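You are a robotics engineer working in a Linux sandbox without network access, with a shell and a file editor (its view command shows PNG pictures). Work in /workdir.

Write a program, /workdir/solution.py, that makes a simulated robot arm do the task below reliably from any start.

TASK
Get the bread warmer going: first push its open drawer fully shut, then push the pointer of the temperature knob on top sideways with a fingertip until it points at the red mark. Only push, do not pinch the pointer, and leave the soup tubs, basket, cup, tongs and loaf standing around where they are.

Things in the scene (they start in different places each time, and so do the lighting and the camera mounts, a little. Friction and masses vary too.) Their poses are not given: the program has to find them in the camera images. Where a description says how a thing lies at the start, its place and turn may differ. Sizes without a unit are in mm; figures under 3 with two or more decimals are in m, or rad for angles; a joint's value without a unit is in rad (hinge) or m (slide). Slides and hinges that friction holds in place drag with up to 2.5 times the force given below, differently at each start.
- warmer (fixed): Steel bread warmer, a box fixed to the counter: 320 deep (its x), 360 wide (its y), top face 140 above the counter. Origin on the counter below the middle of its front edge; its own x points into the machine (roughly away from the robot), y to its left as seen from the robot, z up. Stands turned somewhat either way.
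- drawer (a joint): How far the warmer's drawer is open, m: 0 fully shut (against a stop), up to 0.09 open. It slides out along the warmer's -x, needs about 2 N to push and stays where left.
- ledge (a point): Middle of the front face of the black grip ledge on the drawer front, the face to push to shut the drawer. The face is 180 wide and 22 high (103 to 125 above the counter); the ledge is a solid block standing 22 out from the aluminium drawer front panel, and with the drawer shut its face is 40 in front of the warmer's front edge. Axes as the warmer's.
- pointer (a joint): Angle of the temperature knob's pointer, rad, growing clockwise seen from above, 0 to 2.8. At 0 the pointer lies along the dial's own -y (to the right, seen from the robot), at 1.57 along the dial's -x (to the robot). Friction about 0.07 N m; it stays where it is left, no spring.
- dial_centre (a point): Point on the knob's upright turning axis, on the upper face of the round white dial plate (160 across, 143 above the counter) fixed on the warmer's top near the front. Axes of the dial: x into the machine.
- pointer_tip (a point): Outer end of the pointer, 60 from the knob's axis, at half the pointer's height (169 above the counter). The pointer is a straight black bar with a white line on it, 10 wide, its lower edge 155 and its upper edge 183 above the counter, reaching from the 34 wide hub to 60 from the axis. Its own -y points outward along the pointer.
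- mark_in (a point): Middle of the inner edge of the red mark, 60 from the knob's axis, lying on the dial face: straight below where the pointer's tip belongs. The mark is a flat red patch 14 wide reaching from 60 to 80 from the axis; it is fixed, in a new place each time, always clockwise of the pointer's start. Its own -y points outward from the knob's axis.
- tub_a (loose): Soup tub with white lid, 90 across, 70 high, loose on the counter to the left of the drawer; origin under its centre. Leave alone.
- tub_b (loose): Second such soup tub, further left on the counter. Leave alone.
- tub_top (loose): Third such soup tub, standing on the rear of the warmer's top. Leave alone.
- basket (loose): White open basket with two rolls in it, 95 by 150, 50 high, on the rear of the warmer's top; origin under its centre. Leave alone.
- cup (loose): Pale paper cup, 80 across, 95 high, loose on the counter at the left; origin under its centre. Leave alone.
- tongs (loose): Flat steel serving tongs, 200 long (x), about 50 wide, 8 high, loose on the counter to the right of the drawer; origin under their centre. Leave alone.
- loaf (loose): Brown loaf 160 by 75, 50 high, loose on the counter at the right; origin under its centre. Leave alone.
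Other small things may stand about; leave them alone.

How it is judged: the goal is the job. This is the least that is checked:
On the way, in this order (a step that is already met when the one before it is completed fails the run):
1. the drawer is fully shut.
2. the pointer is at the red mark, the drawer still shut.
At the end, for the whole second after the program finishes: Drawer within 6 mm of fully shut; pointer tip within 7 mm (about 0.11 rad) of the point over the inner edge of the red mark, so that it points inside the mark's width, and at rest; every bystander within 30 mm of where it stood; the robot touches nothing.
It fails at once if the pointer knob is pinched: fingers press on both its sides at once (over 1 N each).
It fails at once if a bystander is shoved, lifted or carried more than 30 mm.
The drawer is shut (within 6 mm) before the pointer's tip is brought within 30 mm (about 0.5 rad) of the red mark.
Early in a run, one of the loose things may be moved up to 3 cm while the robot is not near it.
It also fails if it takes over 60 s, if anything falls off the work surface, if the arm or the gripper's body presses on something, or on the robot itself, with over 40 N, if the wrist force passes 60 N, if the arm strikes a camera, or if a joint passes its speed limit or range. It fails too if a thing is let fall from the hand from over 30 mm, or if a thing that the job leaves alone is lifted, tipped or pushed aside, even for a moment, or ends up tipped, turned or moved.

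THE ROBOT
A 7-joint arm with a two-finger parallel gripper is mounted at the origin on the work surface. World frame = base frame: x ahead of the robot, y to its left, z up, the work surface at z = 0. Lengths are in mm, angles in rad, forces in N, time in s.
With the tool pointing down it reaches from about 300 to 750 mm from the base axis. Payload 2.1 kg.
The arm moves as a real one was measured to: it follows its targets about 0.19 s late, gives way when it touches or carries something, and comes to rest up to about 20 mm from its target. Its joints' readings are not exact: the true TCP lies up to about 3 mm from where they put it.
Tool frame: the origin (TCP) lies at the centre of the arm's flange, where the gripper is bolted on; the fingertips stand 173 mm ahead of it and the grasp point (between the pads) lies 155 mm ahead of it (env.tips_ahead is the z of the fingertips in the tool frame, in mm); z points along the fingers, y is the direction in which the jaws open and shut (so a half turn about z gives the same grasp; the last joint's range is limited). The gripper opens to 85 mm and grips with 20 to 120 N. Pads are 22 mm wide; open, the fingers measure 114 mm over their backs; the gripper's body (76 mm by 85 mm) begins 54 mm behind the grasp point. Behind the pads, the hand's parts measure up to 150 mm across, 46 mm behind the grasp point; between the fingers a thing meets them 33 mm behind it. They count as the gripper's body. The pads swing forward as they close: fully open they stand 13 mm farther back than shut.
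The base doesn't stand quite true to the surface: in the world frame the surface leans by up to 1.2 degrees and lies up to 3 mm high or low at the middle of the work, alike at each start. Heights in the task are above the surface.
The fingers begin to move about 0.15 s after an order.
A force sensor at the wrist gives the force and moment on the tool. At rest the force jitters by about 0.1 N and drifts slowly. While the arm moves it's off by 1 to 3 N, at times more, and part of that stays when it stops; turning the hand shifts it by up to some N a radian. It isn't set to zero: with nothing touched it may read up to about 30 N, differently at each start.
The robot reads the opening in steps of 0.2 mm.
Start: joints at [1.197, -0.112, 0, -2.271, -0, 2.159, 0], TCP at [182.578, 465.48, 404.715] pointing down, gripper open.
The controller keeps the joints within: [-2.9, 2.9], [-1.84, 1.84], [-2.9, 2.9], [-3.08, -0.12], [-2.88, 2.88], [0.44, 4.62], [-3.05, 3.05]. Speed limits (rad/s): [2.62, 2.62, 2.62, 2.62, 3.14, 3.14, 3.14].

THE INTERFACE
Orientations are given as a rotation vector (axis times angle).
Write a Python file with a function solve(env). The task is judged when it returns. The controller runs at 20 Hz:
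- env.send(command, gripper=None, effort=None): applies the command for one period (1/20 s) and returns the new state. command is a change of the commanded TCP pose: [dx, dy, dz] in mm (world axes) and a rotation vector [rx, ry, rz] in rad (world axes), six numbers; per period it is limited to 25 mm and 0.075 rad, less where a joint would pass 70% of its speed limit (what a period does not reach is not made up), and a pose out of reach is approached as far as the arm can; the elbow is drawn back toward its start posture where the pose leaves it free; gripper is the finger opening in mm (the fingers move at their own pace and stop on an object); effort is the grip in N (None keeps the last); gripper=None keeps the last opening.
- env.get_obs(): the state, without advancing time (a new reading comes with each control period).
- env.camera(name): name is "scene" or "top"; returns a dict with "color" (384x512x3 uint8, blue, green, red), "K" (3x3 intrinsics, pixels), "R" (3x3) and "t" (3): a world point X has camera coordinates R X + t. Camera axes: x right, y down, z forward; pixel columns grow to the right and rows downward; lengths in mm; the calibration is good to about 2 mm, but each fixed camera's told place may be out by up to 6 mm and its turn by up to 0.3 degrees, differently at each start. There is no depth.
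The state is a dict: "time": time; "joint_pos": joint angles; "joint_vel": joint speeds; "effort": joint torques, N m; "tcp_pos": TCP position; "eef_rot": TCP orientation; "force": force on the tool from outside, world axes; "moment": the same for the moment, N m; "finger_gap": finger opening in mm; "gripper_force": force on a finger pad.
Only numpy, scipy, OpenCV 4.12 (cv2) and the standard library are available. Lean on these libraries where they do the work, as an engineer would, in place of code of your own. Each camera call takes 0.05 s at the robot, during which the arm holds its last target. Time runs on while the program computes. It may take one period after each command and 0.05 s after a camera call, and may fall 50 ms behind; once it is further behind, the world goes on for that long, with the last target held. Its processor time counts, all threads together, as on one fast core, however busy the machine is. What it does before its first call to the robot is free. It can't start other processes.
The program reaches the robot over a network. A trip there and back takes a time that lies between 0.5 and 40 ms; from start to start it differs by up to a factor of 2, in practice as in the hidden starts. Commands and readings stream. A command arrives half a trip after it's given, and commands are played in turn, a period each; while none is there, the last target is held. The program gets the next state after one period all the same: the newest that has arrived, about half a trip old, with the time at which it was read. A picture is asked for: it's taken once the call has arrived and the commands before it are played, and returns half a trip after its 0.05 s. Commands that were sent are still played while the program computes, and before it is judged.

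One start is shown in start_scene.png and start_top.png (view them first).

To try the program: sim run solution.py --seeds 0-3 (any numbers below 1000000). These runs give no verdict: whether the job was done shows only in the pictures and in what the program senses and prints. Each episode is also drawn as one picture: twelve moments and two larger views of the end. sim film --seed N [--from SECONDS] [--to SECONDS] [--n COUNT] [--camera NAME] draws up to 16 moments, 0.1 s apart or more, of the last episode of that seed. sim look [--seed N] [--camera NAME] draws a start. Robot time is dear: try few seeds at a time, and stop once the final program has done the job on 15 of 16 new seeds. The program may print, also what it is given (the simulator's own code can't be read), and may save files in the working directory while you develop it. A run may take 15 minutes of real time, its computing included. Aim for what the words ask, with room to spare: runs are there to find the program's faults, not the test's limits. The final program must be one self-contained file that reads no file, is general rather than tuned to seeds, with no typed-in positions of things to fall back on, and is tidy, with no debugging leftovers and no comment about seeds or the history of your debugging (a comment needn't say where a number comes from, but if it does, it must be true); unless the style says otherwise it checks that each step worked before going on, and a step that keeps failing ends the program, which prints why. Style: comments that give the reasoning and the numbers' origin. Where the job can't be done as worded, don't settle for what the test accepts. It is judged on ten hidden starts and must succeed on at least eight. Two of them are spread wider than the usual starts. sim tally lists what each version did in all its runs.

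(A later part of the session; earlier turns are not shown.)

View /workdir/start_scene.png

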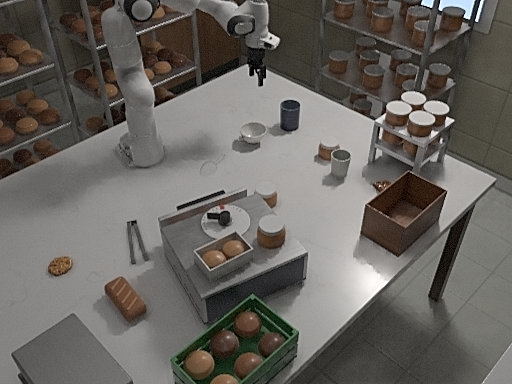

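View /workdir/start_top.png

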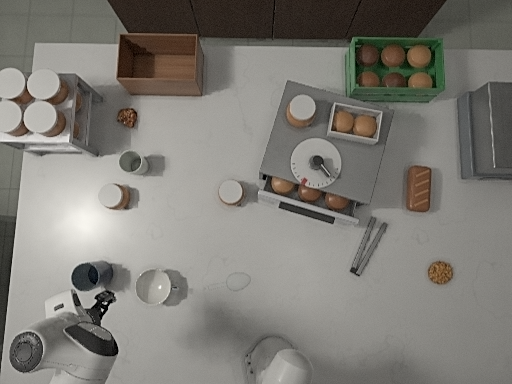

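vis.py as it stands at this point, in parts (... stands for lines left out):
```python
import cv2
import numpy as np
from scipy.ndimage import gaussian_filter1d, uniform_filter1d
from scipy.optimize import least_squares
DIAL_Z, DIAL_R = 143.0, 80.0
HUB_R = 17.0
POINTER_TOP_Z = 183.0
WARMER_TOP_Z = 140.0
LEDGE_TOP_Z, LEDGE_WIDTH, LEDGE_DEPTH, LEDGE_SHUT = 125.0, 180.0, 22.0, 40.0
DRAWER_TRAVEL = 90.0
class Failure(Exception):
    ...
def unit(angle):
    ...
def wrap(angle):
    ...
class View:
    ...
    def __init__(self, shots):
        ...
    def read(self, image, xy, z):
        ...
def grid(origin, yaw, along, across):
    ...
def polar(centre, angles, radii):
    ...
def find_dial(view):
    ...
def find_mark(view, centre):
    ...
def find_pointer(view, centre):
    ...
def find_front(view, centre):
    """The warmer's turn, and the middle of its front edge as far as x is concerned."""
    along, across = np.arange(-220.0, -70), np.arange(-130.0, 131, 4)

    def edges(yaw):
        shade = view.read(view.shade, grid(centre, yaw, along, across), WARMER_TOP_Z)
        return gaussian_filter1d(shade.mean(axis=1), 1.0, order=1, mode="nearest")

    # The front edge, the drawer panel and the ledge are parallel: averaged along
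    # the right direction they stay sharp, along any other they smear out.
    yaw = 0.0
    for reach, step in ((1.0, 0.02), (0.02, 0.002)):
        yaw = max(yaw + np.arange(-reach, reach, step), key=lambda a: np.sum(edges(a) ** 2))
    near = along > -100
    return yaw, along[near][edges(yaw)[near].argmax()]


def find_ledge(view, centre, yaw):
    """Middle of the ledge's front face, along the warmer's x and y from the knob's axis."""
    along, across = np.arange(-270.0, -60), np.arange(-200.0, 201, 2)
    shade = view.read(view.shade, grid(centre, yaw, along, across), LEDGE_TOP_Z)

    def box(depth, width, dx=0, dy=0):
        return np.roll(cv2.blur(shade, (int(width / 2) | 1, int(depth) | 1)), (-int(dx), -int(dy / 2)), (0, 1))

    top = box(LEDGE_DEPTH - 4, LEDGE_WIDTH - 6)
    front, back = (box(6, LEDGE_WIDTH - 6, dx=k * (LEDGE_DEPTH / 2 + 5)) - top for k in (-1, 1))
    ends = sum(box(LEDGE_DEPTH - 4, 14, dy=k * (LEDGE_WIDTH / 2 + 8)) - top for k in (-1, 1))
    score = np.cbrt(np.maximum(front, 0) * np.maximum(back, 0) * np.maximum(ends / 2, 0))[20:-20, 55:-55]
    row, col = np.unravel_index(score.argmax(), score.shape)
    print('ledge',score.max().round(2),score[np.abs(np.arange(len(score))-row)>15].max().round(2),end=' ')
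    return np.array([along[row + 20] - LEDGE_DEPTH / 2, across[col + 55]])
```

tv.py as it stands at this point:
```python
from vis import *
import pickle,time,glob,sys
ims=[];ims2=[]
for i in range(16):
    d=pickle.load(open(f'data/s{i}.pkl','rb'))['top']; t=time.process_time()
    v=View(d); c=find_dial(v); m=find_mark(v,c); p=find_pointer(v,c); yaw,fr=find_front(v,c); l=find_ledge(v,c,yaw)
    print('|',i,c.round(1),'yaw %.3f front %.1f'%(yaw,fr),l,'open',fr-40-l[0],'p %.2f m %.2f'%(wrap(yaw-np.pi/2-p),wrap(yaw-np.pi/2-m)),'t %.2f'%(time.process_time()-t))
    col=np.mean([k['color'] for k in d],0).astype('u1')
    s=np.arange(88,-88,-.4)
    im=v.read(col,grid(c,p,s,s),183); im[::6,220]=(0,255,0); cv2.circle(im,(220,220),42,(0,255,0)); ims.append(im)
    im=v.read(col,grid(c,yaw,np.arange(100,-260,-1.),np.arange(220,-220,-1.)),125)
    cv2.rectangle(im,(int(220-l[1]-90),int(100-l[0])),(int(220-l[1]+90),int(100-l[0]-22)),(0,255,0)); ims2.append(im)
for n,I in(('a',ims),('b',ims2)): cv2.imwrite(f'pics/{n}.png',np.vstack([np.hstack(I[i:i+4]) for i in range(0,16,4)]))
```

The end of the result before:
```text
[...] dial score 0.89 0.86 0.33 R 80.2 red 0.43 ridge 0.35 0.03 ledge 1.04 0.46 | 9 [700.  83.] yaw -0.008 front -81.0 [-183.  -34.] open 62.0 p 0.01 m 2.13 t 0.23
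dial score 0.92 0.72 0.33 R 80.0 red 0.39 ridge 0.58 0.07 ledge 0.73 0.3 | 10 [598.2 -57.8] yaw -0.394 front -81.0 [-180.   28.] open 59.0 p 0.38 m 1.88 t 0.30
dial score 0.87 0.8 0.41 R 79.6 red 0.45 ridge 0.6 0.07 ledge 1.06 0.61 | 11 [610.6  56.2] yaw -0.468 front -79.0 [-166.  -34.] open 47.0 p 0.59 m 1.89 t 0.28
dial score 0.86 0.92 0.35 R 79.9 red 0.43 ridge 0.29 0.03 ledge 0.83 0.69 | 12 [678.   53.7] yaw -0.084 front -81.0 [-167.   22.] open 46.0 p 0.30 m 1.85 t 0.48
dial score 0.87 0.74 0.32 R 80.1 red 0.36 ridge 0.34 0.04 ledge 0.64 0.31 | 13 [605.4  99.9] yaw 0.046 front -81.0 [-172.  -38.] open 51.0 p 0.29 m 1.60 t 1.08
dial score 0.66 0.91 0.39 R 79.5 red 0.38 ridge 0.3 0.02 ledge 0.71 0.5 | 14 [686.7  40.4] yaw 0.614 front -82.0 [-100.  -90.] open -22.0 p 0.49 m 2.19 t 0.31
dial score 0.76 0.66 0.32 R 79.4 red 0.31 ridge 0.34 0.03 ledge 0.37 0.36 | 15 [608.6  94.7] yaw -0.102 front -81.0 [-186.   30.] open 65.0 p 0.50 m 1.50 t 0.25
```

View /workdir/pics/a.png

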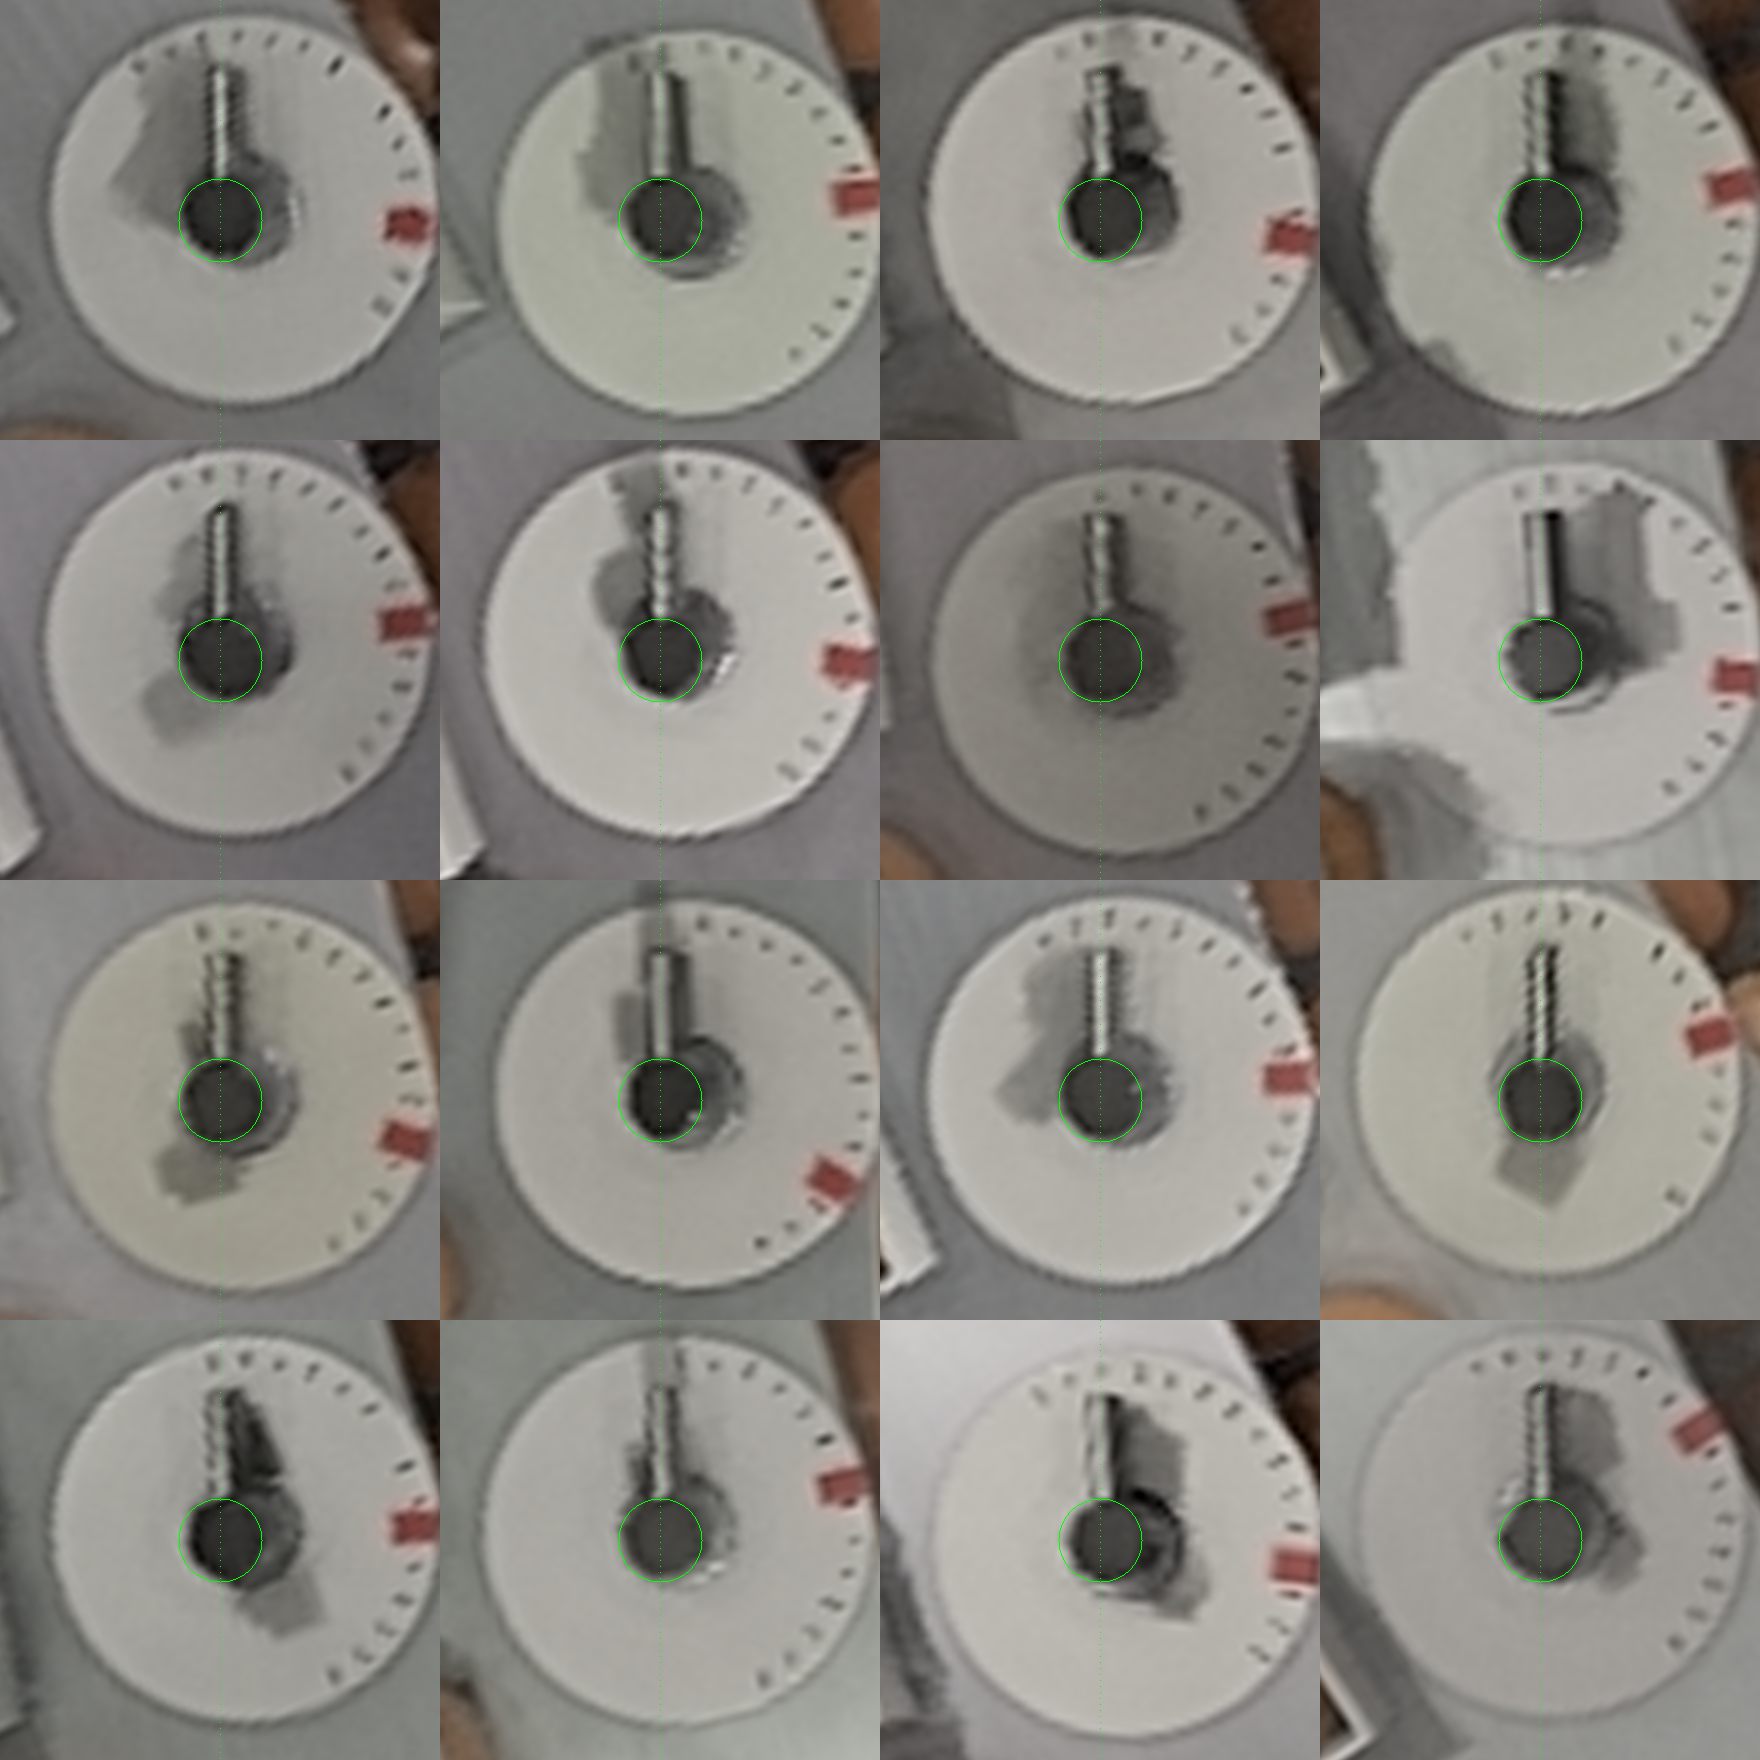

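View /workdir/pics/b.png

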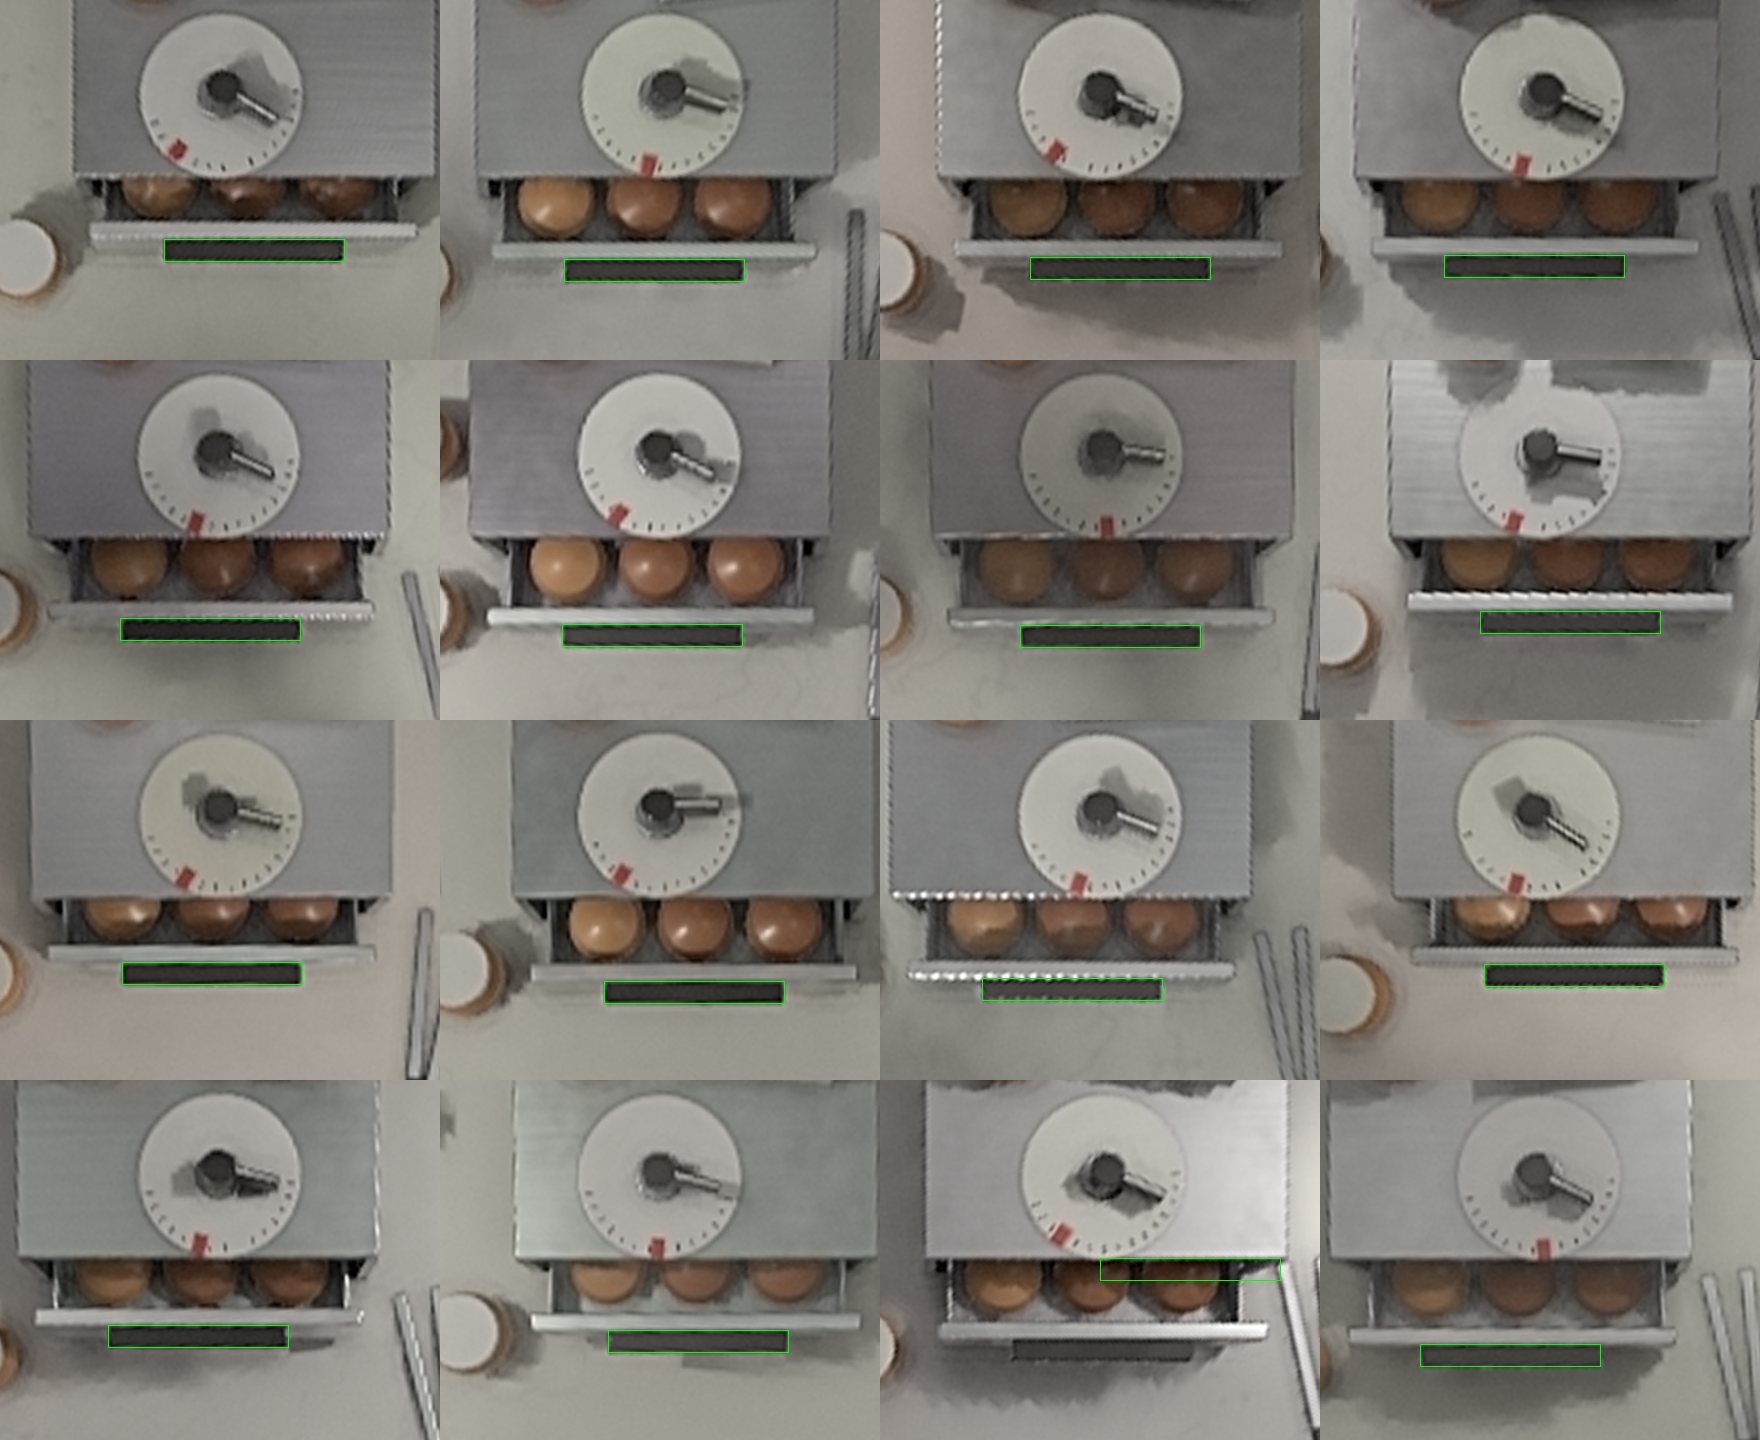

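```bash
cd /workdir; python3 - <<'E'
s=open('vis.py').read()
i=s.index('def find_ledge')
s=s[:i]+'''def find_ledge(view, front, yaw):
    """The drawer's opening, and how far left of the point front the ledge's middle lies."""
    # The grid has 1 mm rows and 2 mm columns, and a margin round the places the ledge can be.
    opening, left = np.arange(-40.0, DRAWER_TRAVEL + 40), np.arange(-210.0, 211, 2)
    points = grid(front, yaw, -(opening + LEDGE_SHUT - LEDGE_DEPTH / 2), left)
    shade = view.read(view.shade, points, LEDGE_TOP_Z)

    def mean(image, depth, width, out=0, aside=0):
        blurred = cv2.blur(image, (int(width / 2) | 1, int(depth) | 1))
        return np.roll(blurred, (-int(out), -int(aside / 2)), (0, 1))

    depth, width = LEDGE_DEPTH - 4, LEDGE_WIDTH - 6  # less the blurred border
    top = mean(shade, depth, width)
    counter, panel = (mean(shade, 6, width, out=k * (LEDGE_DEPTH / 2 + 5)) - top for k in (1, -1))
    ends = sum(mean(shade, depth, 14, aside=k * (LEDGE_WIDTH / 2 + 8)) - top for k in (1, -1))
    # The drawer's inside is a dark strip too, but the rolls make it patchy; the ledge is even.
    patchy = np.sqrt(np.maximum(mean(shade**2, depth, width) - top**2, 0))
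    score = (counter + panel + ends / 2) / 3 - patchy
    possible = np.outer(np.abs(opening - DRAWER_TRAVEL / 2) < DRAWER_TRAVEL / 2 + 10, np.abs(left) <= 100)
    row, col = np.unravel_index(np.where(possible, score, -1).argmax(), score.shape)
    print('ledge',score[row,col].round(2),np.where(possible, score, -1)[np.abs(np.arange(len(score))-row)>15].max().round(2),end=' ')
    if score[row, col] < 0.08:
        raise Failure("the drawer's ledge is not to be seen")
    return opening[row], left[col]
'''
s=s.replace("return yaw, along[near][edges(yaw)[near].argmax()]","return yaw, centre + along[near][edges(yaw)[near].argmax()] * unit(yaw)")
open('vis.py','w').write(s)
t=open('tv.py').read()
t=t.replace("l=find_ledge(v,c,yaw)","o,y=find_ledge(v,fr,yaw); fr=(fr-c)@unit(yaw); l=np.array([fr-40-o,y])").replace("import pickle","cv2.setNumThreads(1)\nimport pickle")
open('tv.py','w').write(t)
E
OPENBLAS_NUM_THREADS=1 python3 tv.py
cat > mot.py <<'E'


class Arm:
    """Steers the point between the fingertips, the fingers pointing straight down.

    A pose is (x, y, z, yaw), yaw being the bearing of the tool's x axis.
    """

    def __init__(self, env):
        self.env = env
        self.state = env.get_obs()
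        self.sent_pos = np.array(self.state["tcp_pos"])
        self.sent_rot = self.rotation
        x_axis = self.rotation.apply([1, 0, 0])
        start = np.append(self.tip, np.arctan2(x_axis[1], x_axis[0]))
        self.wanted = deque([start] * LAG_PERIODS, maxlen=LAG_PERIODS)
        self.trim_pos, self.trim_rot = np.zeros(3), np.zeros(3)

    @property
    def rotation(self):
        return Rotation.from_rotvec(self.state["eef_rot"])

    @property
    def tip(self):
        return self.state["tcp_pos"] + self.rotation.apply([0, 0, self.env.tips_ahead])

    @property
    def force(self):
        return np.array(self.state["force"])

    @property
    def pose(self):
        return self.wanted[-1]

    def step(self, pose, gain=TRIM_GAIN):
        due = self.wanted[0]
        self.trim_pos = np.clip(self.trim_pos + gain * (due[:3] - self.tip), -35, 35)
        self.trim_rot = np.clip(self.trim_rot + gain * (down(due[3]) * self.rotation.inv()).as_rotvec(), -0.1, 0.1)
        self.wanted.append(np.array(pose, float))
        rot = Rotation.from_rotvec(self.trim_rot) * down(pose[3])
        pos = pose[:3] + self.trim_pos - rot.apply([0, 0, self.env.tips_ahead])
        command = np.concatenate([pos - self.sent_pos, (rot * self.sent_rot.inv()).as_rotvec()])
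        self.state = self.env.send(command, gripper=0, effort=GRIP)
        self.sent_pos, self.sent_rot = pos, rot
        LOG.append(np.r_[self.state['time'],pose,self.tip,self.force,self.trim_pos,self.trim_rot,(down(due[3]) * self.rotation.inv()).as_rotvec(),self.state['finger_gap']])

    def move(self, goal, speed=TRAVEL_SPEED, guard=None):
        start, goal = self.pose, np.array(goal, float)
        seconds = max(np.linalg.norm(goal[:3] - start[:3]) / speed, abs(goal[3] - start[3]) / TURN_SPEED, 0.3)
        free = self.force
        for s in np.linspace(0, 1, int(seconds / PERIOD) + 2)[1:]:
            self.step(start + (goal - start) * s * s * (3 - 2 * s))
            if guard and np.linalg.norm(self.force - free) > guard:
                return False
        return True

    def settle(self, within=1.5, seconds=1.5):
        for count in range(int(seconds / PERIOD)):
            self.step(self.pose)
            if count >= LAG_PERIODS and np.linalg.norm(self.tip - self.pose[:3]) < within:
                return

    def lower_to(self, pose):
        self.move([*pose[:2], CLEAR_Z, pose[3]])
        self.settle(3)
        if not self.move(pose, 90, guard=BUMP_FORCE):
            raise Failure("bump")
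        self.settle()

    def rise(self):
        self.move([*self.pose[:2], CLEAR_Z, self.pose[3]], 150)


def down(yaw):
    return Rotation.from_euler("xz", [np.pi, yaw])


def look(env):
    return View([env.camera("top") for _ in range(3)])


def stand_back(arm, centre):
    arm.rise()
    arm.move([*(centre * LOOK_RADIUS / np.linalg.norm(centre)), CLEAR_Z, arm.pose[3]])
    arm.settle(8)


def push_drawer(arm, front, yaw, opening, left):
    inward = unit(yaw)
    shut = front + left * unit(yaw + np.pi / 2) - (LEDGE_SHUT + PAD_HALF_WIDTH) * inward
    arm.lower_to([*(shut - (opening + 25) * inward), LEDGE_PUSH_Z, yaw])
    free = arm.force
    ahead = np.array([*inward, 0, 0])
    while True:
        to_go = (shut - arm.pose[:2]) @ inward
        arm.step(arm.pose + ahead * PERIOD * (45 if to_go > 15 else 15))
        push = (free - arm.force)[:2] @ inward
        if push > STOP_FORCE or to_go < -30:
            break
    print('drawer stop: force %.1f, tip past %.1f, ref past %.1f'%(push,(arm.tip[:2]-shut)@inward,-to_go))
    arm.move(arm.pose - 35 * ahead, 80)


def push_pointer(arm, centre, yaw, start, goal, sense):
    """sense +1 anticlockwise."""
    def pose(bearing, gap=0.0):
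        xy = centre + PUSH_RADIUS * unit(bearing) - sense * (FINGER_OFFSET + gap) * unit(bearing + np.pi / 2)
        return np.array([*xy, POINTER_PUSH_Z, bearing + np.pi])

    def reached():
        arm_xy = arm.tip[:2] - centre
        bearing = np.arctan2(arm_xy[1], arm_xy[0]) + sense * np.arcsin(FINGER_OFFSET / np.linalg.norm(arm_xy))
        return goal + wrap(bearing - goal)

    bearing = start - sense * 0.4
    arm.lower_to(pose(bearing))
    free = arm.force
    farthest = -np.inf
    while True:
        to_go = sense * (goal - reached())
        farthest = max(farthest, -to_go)
        if to_go < 0.01 or sense*(bearing-goal)>0.25:
            break
        bearing += sense * PERIOD * np.clip(1.5 * to_go, 0.08, 0.6)
        arm.step(pose(bearing))
    for gap in np.linspace(0, 12, 9)[1:]:
        arm.step(pose(bearing, gap))
        farthest = max(farthest, sense * (reached() - goal))
    return goal + sense * farthest


def solve(env):
    view = look(env)
    centre = find_dial(view)
    yaw, front = find_front(view, centre)
    def on_dial(b): return yaw - np.pi + wrap(b - (yaw - np.pi))
    mark = on_dial(find_mark(view, centre))
    pointer = on_dial(find_pointer(view, centre))
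    opening, left = find_ledge(view, front, yaw)
    print(centre,yaw,opening,left,pointer,mark)
    arm = Arm(env)
    push_drawer(arm, front, yaw, opening, left)
    stand_back(arm, centre)
    view = look(env)
    print(find_ledge(view, front, yaw), arm.state['time'])
    bias = 0
    for k in range(4):
        sense = np.sign(mark - pointer)
        aim = mark - sense * (0.3 if k == 0 else 0)
        got = push_pointer(arm, centre, yaw, pointer - bias, aim - bias, sense)
        stand_back(arm, centre)
        view = look(env)
        pointer = on_dial(find_pointer(view, centre))
        print('push',k,'finger err %.3f'%(got-aim+bias),'bias %.3f'%(pointer-got),'left %.3f'%(pointer-mark),arm.state['time'])
        bias = pointer - got
        if abs(pointer - mark) < 0.035: break
E
cat > hdr.py <<'E'
from collections import deque
from scipy.spatial.transform import Rotation
cv2.setNumThreads(1)
PERIOD=.05; LAG_PERIODS=5; TRIM_GAIN=.08; GRIP=40; TRAVEL_SPEED=230; TURN_SPEED=1.0-.1
CLEAR_Z=225.; BUMP_FORCE=12; LOOK_RADIUS=340; PAD_HALF_WIDTH=11; LEDGE_PUSH_Z=102.; STOP_FORCE=14
PUSH_RADIUS=47; FINGER_OFFSET=19; POINTER_PUSH_Z=161.
LOG=[]
E
cat > tail.py <<'E'

_solve=solve; _look=look; SHOTS=[]
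def look(env):
    s=[env.camera("top") for _ in range(3)]; SHOTS.append(s); return View(s)
def solve(env):
    import pickle,time
    try: _solve(env)
    finally: pickle.dump((np.array(LOG),SHOTS),open('/workdir/logs/%d.pkl'%time.time_ns(),'wb'))
E
mkdir -p logs; cat vis.py hdr.py mot.py tail.py > dev.py; sim run dev.py --seeds 0
```

```text
dial score 0.91 0.81 0.39 R 80.1 red 0.44 ridge 0.63 0.02 ledge 0.84 0.37 | 0 [ 611.2 -111.9] yaw -0.384 front -80.0 [-161.  -32.] open 41.0 p 0.57 m 2.24 t 0.26
dial score 0.89 0.72 0.39 R 79.7 red 0.47 ridge 0.35 0.04 ledge 0.78 0.35 | 1 [693.5   2.1] yaw 0.306 front -80.0 [-181.    6.] open 60.999999999999986 p 0.36 m 1.77 t 0.24
dial score 0.93 0.95 0.39 R 80.5 red 0.42 ridge 0.39 0.05 ledge 0.53 0.22 | 2 [628.6  84.9] yaw 0.264 front -82.0 [-179.  -18.] open 57.0 p 0.50 m 2.25 t 0.28
dial score 0.91 0.89 0.33 R 80.6 red 0.45 ridge 0.36 0.03 ledge 0.58 0.34 | 3 [638.5 -72.3] yaw 0.086 front -81.0 [-177.    6.] open 55.999999999999986 p 0.47 m 1.86 t 0.25
dial score 0.88 0.85 0.39 R 79.7 red 0.43 ridge 0.54 0.06 ledge 0.82 0.32 | 4 [654.9  53.7] yaw -0.234 front -80.0 [-180.   10.] open 60.0 p 0.45 m 1.90 t 0.30
dial score 0.89 0.9 0.35 R 80.3 red 0.42 ridge 0.42 0.04 ledge 0.73 0.16 | 5 [629.9 142. ] yaw 0.126 front -80.0 [-186.    8.] open 66.0 p 0.48 m 2.18 t 0.28
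dial score 0.88 0.65 0.32 R 80.1 red 0.35 ridge 0.46 0.05 ledge 0.71 0.18 | 6 [628.4 -38.9] yaw -0.044 front -81.0 [-187.  -10.] open 66.00000000000001 p 0.18 m 1.49 t 0.30
dial score 0.61 0.82 0.36 R 79.4 red 0.38 ridge 0.37 0.03 ledge 0.5 0.28 | 7 [651.6  92.2] yaw 0.192 front -81.0 [-173.  -28.] open 51.999999999999986 p 0.23 m 1.94 t 0.27
dial score 0.89 0.79 0.44 R 79.8 red 0.45 ridge 0.35 0.03 ledge 0.94 0.49 | 8 [617.6  20.1] yaw -0.012 front -80.0 [-164.    8.] open 44.000000000000014 p 0.25 m 2.08 t 0.26
dial score 0.89 0.86 0.33 R 80.2 red 0.43 ridge 0.35 0.03 ledge 0.88 0.21 | 9 [700.  83.] yaw -0.008 front -81.0 [-183.  -34.] open 61.999999999999986 p 0.01 m 2.13 t 0.23
dial score 0.92 0.72 0.33 R 80.0 red 0.39 ridge 0.58 0.07 ledge 0.6 0.29 | 10 [598.2 -57.8] yaw -0.394 front -81.0 [-180.   28.] open 59.0 p 0.38 m 1.88 t 0.26
dial score 0.87 0.8 0.41 R 79.6 red 0.45 ridge 0.6 0.07 ledge 0.92 0.51 | 11 [610.6  56.2] yaw -0.468 front -79.0 [-166.  -34.] open 46.999999999999986 p 0.59 m 1.89 t 0.26
dial score 0.86 0.92 0.35 R 79.9 red 0.43 ridge 0.29 0.03 ledge 0.7 0.18 | 12 [678.   53.7] yaw -0.084 front -81.0 [-167.   22.] open 45.999999999999986 p 0.30 m 1.85 t 0.32
dial score 0.87 0.74 0.32 R 80.1 red 0.36 ridge 0.34 0.04 ledge 0.55 -0.0 | 13 [605.4  99.9] yaw 0.046 front -81.0 [-172.  -36.] open 51.0 p 0.29 m 1.60 t 0.25
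dial score 0.66 0.91 0.39 R 79.5 red 0.38 ridge 0.3 0.02 ledge 0.42 0.04 | 14 [686.7  40.4] yaw 0.614 front -82.0 [-180.   -2.] open 58.0 p 0.49 m 2.19 t 0.29
dial score 0.76 0.66 0.32 R 79.4 red 0.31 ridge 0.34 0.03 ledge 0.35 0.04 | 15 [608.6  94.7] yaw -0.102 front -81.0 [-186.   30.] open 64.99999999999999 p 0.50 m 1.50 t 0.30
seed 0: ran (35.43 s, 0.33 s of it while the program computed)
  peaks (forces smoothed over 0.04 s; joint_speed as a share of its limit): {'wrist_N': 18.05, 'joint_speed': 0.46}
  printed:
    dial score 0.91 0.81 0.39 R 80.1 red 0.44 ridge 0.63 0.02 ledge 0.84 0.37 [ 611.22546233 -111.88561019] -0.38399999999999945 41.0 -32.0 -2.5281853071795863 -4.192568702761791
    drawer stop: force 14.3, tip past 2.1, ref past 18.8
    ledge 0.85 0.0 (np.float64(0.0), np.float64(-32.0)) 11.7667
    ridge 0.5 0.03 push 0 finger err -0.005 bias -0.001 left 0.294 24.2917
    ridge 0.42 0.06 push 1 finger err -0.013 bias 0.026 left 0.014 33.8583
seed 0 drawn, picture: /workdir/pics/film_17_0.png
1 run
```

View /workdir/pics/film_17_0.png

```bash
cd /workdir; python3 -c "import matplotlib" ; cat > pl.py <<'E'
import pickle,glob,sys,numpy as np,cv2
f=sorted(glob.glob('logs/*.pkl'))[int(sys.argv[1])]
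L,S=pickle.load(open(f,'rb')); t=L[:,0]
ref=L[:,1:4]; d=np.vstack([ref[:1]]*4+[ref[:-4]])
P=[('tip-ref(delayed)',L[:,5:8]-d,20),('force',L[:,8:11]-L[0,8:11],20),('trim',L[:,11:14],40),('trimrot',L[:,14:17],.1),('roterr',L[:,17:20],.05),('z-160',L[:,[3,7]]-160,80)]
W=1800;H=240;out=[]
for n,Y,s in P:
    im=np.full((H,W,3),255,'u1')
    for k in range(0,int(t[-1])+1): x=int(k/t[-1]*W); cv2.line(im,(x,0),(x,H),(230,)*3); cv2.putText(im,str(k),(x,H-3),0,.4,(0,0,0))
    for k in range(4): cv2.line(im,(0,k*H//4),(W,k*H//4),(200,)*3 if k else (0,0,0))
    for y,c in zip(Y.T,[(0,0,255),(0,160,0),(255,0,0)]): cv2.polylines(im,[np.c_[t/t[-1]*W,H/2-y/s*H/2].astype('i4')],False,c,1,16)
    cv2.putText(im,f'{n} +-{s}',(5,18),0,.6,(0,0,0)); out.append(im)
cv2.imwrite('pics/pl.png',np.vstack(out))
E
python3 pl.py -1
```

View /workdir/pics/pl.png

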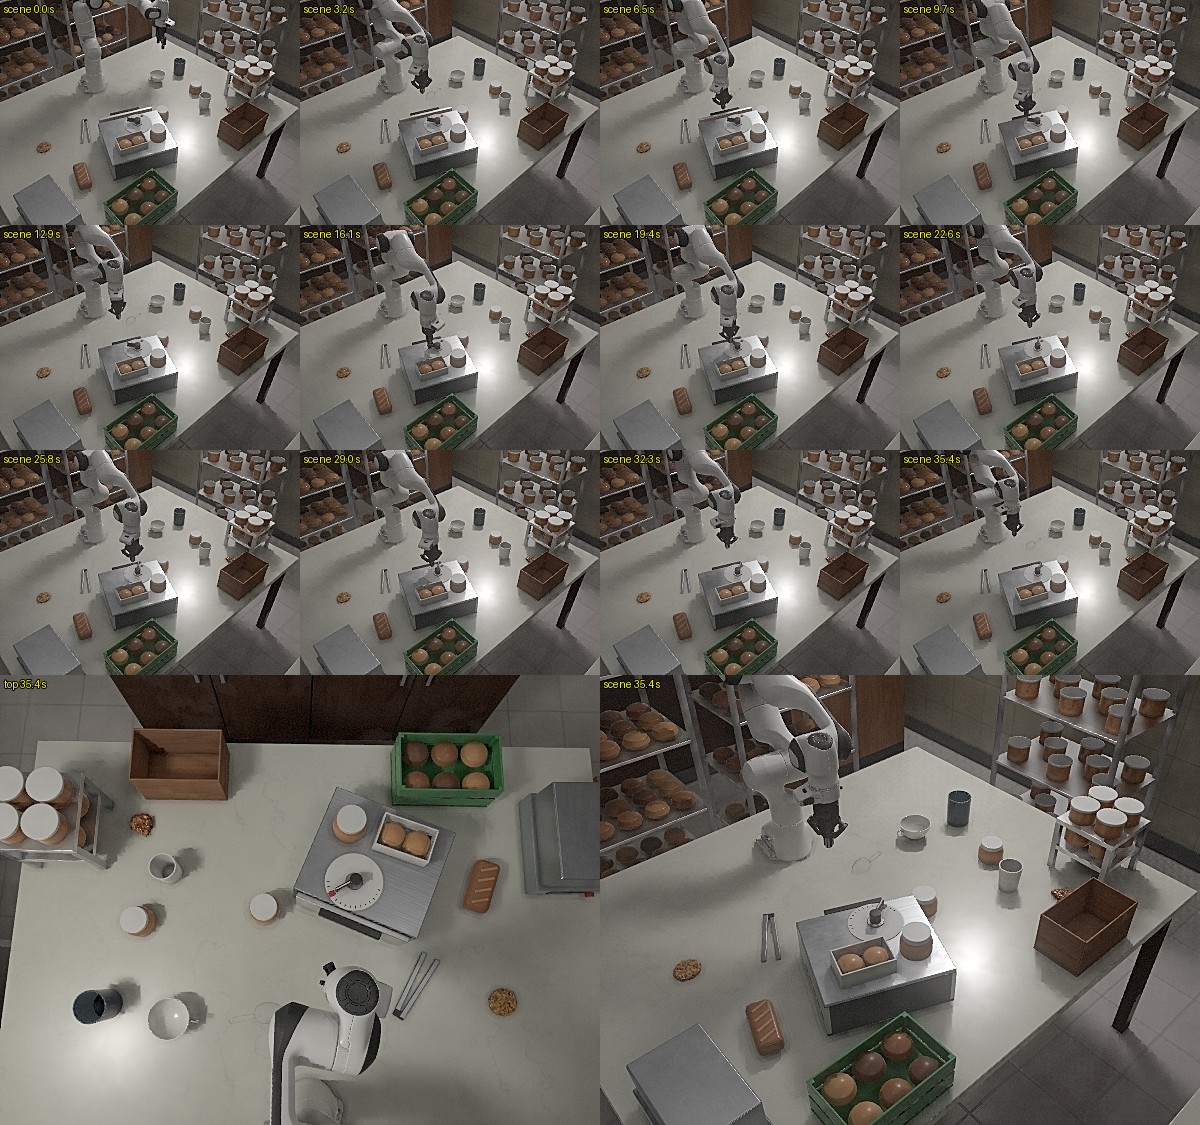

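```text
Traceback (most recent call last):
  File "<string>", line 1, in <module>
    import matplotlib
ModuleNotFoundError: No module named 'matplotlib'
```

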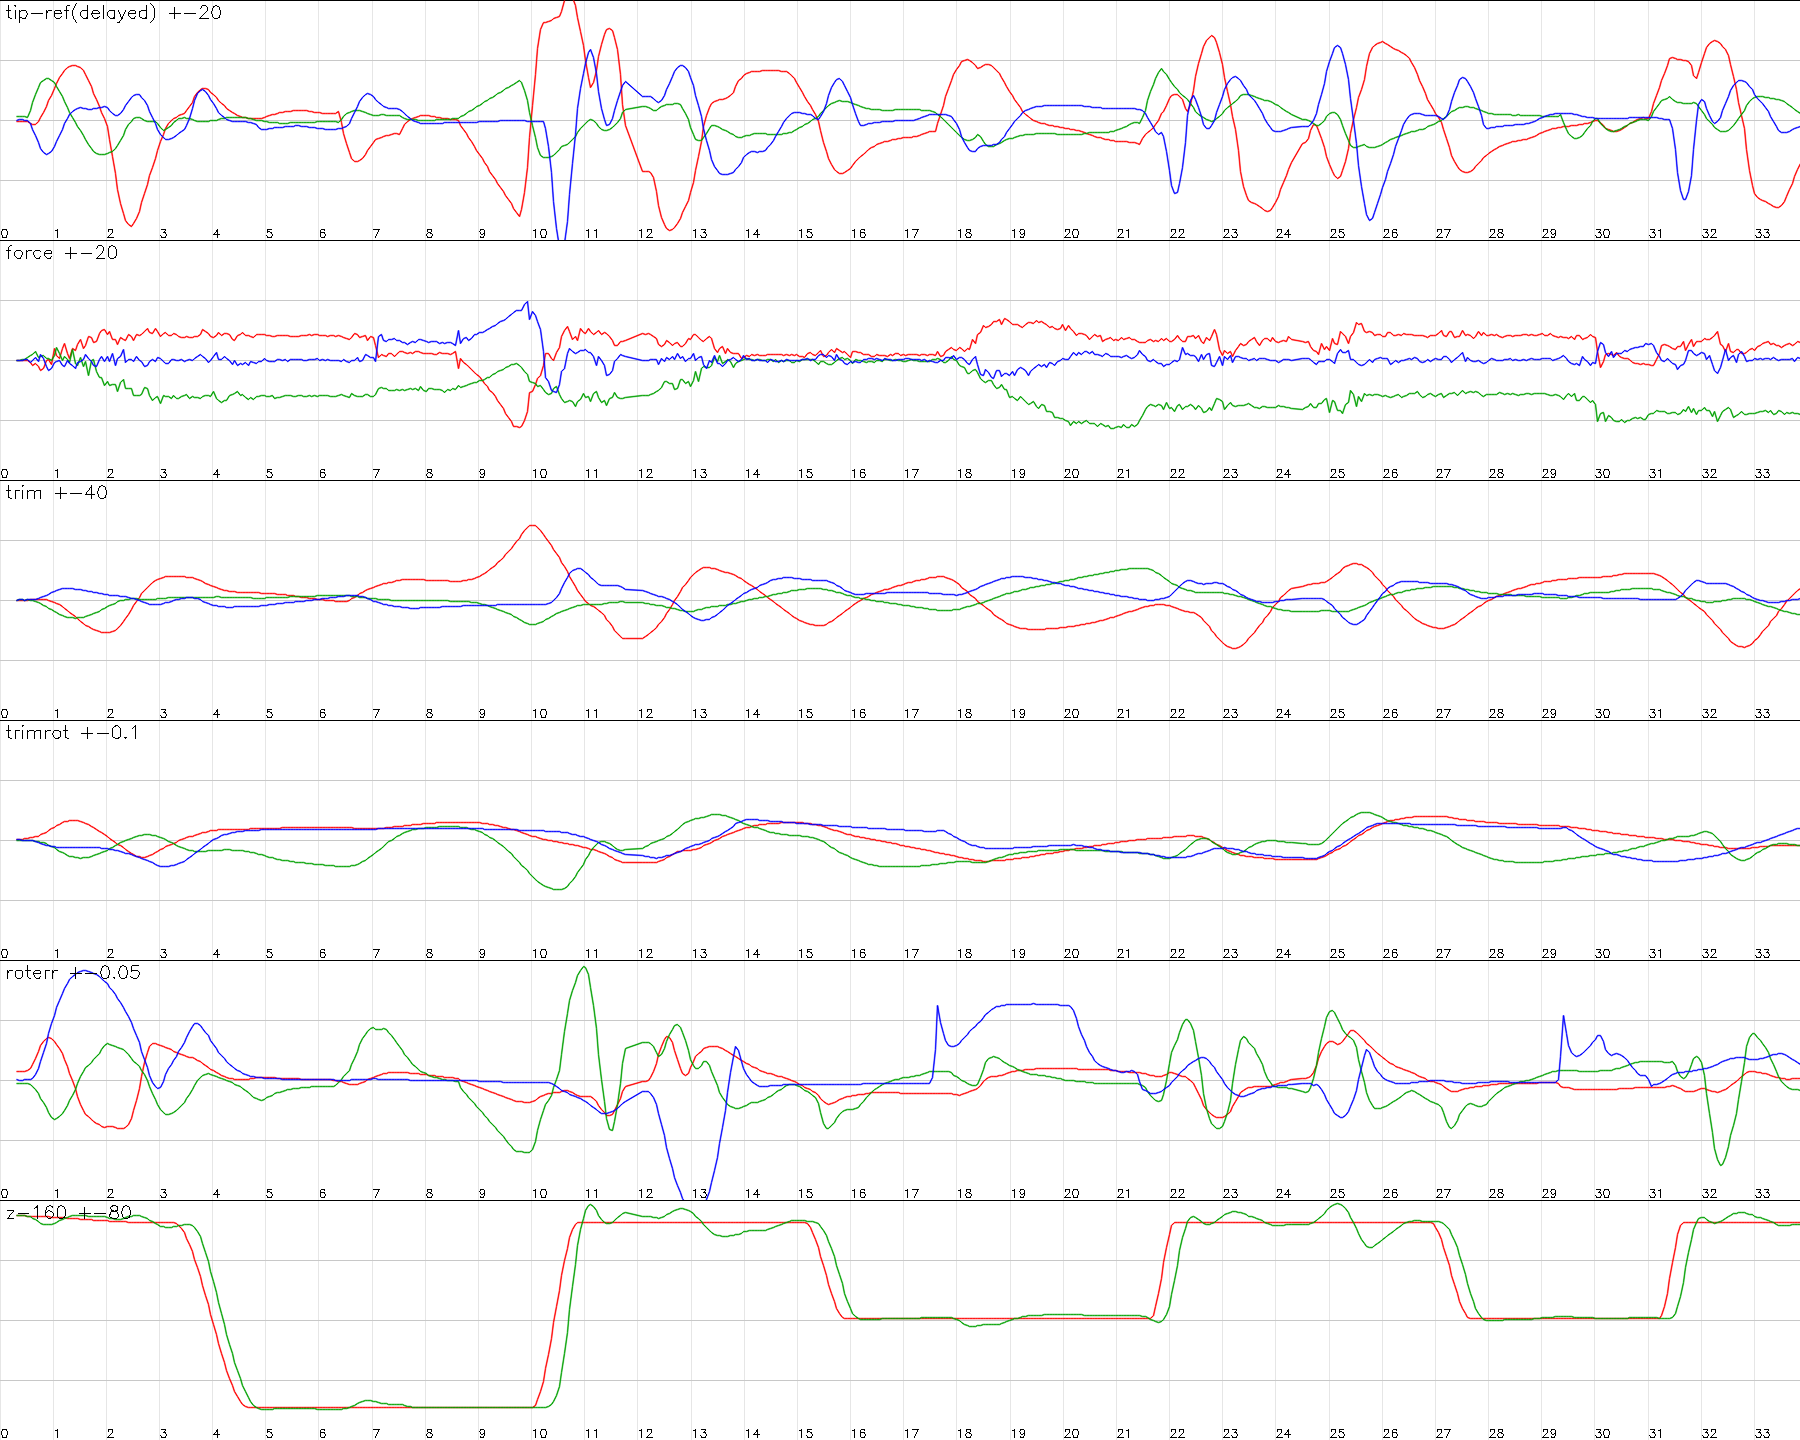

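```bash
cd /workdir; cat > fit.py <<'E'
import pickle,glob,numpy as np
from scipy.optimize import least_squares
L,S=pickle.load(open(sorted(glob.glob('logs/*.pkl'))[0],'rb'))
def plant(p,x0):
    w,tau,fr,d=p; st=dict(x=x0,v=0.,h=[x0]*8)
    def f(u):
        st['h'].append(u)
        for k in range(10):
            i=len(st['h'])-1+k/10-d/.05; uu=np.interp(i,[int(i),int(i)+1],[st['h'][int(i)],st['h'][min(int(i)+1,len(st['h'])-1)]])
            v=(st['v']+.005*w*w*(uu-st['x'])); v=np.sign(v)*max(abs(v)-.005*w*w*fr,0)/(1+.005*w*w*tau)
            st['v']=v; st['x']+=.005*v
        return st['x']
    return f
for ax in range(3):
    m=L[:,0]>12.2; u=(L[:,1+ax]+L[:,11+ax])[m]; y=L[m,5+ax]
    def res(p):
        f=plant(p[:4],y[0]); return np.array([f(a+p[4]) for a in u])-y
    r=least_squares(res,[15,.12,5,.07,0],bounds=([3,0,0,0,-10],[60,.4,20,.25,10]),diff_step=.01,max_nfev=25); print(ax,r.x.round(3),r.fun.std())
    ref=L[m,1+ax]
    for lag in(4,5):
      for kp,ki in[(0,.08),(0,.15),(.5,.15),(.8,.2),(1,.25),(1.3,.3),(2,.3)]:
        o=[]
        for extra in(0,.05):
            p=r.x[:4]+[0,0,0,extra];f=plant(p,ref[0]); x=ref[0];I=0;E=[]
            for k in range(len(ref)):
                e=ref[max(k-lag,0)]-x; I+=ki*e; x=f(ref[k]+I+kp*e); E.append(e)
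            o+=[np.std(E),np.abs(E).max()]
        print('  ',lag,kp,ki,np.round(o,1))
E
python3 fit.py
```

```text
0 [6.372 0.202 7.144 0.063 0.416] 2.458897544118555
   4 0 0.08 [11.6 31.6 17.6 46.8]
   4 0 0.15 [11.9 36.4 20.3 62.2]
   4 0.5 0.15 [ 7.8 24.8 13.7 44.6]
   4 0.8 0.2 [ 6.7 22.7 12.2 42.3]
   4 1 0.25 [ 6.2 23.5 12.3 43.3]
   4 1.3 0.3 [ 5.3 20.3 16.3 52.6]
   4 2 0.3 [4.5000000e+00 2.0300000e+01 4.0070274e+06 2.7484594e+07]
   5 0 0.08 [ 6.7 18.3 12.3 30.8]
   5 0 0.15 [ 6.7 20.2 13.9 42.2]
   5 0.5 0.15 [ 4.6 13.9  9.5 30.8]
   5 0.8 0.2 [ 4.  11.4  8.9 29.5]
   5 1 0.25 [ 3.7 11.6  8.6 29.6]
   5 1.3 0.3 [ 3.4 11.8 10.4 33.3]
   5 2 0.3 [3.00000000e+00 1.20000000e+01 2.40278970e+06 1.65687052e+07]
1 [ 8.082  0.056  3.315  0.184 -0.703] 2.671245895859389
   4 0 0.08 [ 3.7 12.1  5.2 16.4]
   4 0 0.15 [ 5.7 17.   8.8 28.1]
   4 0.5 0.15 [1240740.7 8361081.5   58955.   395751.4]
   4 0.8 0.2 [1.13750846e+14 1.08803983e+15 4.61892137e+13 3.90205946e+14]
   4 1 0.25 [3.38983446e+18 3.15688978e+19 9.61783787e+17 1.13271000e+19]
   4 1.3 0.3 [2.26064892e+23 2.95054681e+24 2.54508027e+22 2.85318924e+23]
   4 2 0.3 [4.09696942e+29 5.88609501e+30 1.62540514e+28 2.00722274e+29]
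   5 0 0.08 [ 2.7  9.3  3.9 12.6]
   5 0 0.15 [ 4.7 13.6  7.2 22.3]
   5 0.5 0.15 [1.1130194e+06 7.5005933e+06 3.8060000e+02 2.7156000e+03]
   5 0.8 0.2 [7.73586377e+13 6.72334064e+14 3.53707269e+13 2.97768907e+14]
   5 1 0.25 [2.44867184e+18 2.27006917e+19 7.05711164e+17 8.10066706e+18]
   5 1.3 0.3 [1.53066465e+23 1.93547969e+24 1.87665232e+22 1.84069910e+23]
   5 2 0.3 [2.70938395e+29 3.84964622e+30 1.20855168e+28 1.57541727e+29]
2 [ 8.765  0.122  4.154  0.118 -2.82 ] 2.913596020208946
   4 0 0.08 [ 4.3 14.   6.6 23.8]
   4 0 0.15 [ 5.1 19.2  8.9 31.8]
   4 0.5 0.15 [ 4.8 20.8  7.7 30.8]
   4 0.8 0.2 [ 5.4 25.7 13.3 41.5]
   4 1 0.25 [9.10000000e+00 2.98000000e+01 1.39161120e+06 1.08616946e+07]
   4 1.3 0.3 [1.89002000e+05 1.50769010e+06 1.22626069e+11 1.25433264e+12]
   4 2 0.3 [1.87274638e+14 1.89123269e+15 1.77628444e+17 2.11440185e+18]
   5 0 0.08 [ 2.3  6.9  4.4 14.1]
   5 0 0.15 [ 3.  12.5  5.8 19.5]
   5 0.5 0.15 [ 2.2  9.4  5.3 21.3]
   5 0.8 0.2 [ 2.3 12.5  8.3 28.3]
   5 1 0.25 [3.5000000e+00 1.4800000e+01 4.4829580e+05 2.9760804e+06]
   5 1.3 0.3 [8.70359000e+04 7.12621500e+05 6.70807015e+10 6.76370498e+11]
   5 2 0.3 [3.29500439e+13 3.64136786e+14 1.04160835e+17 1.09038877e+18]
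```

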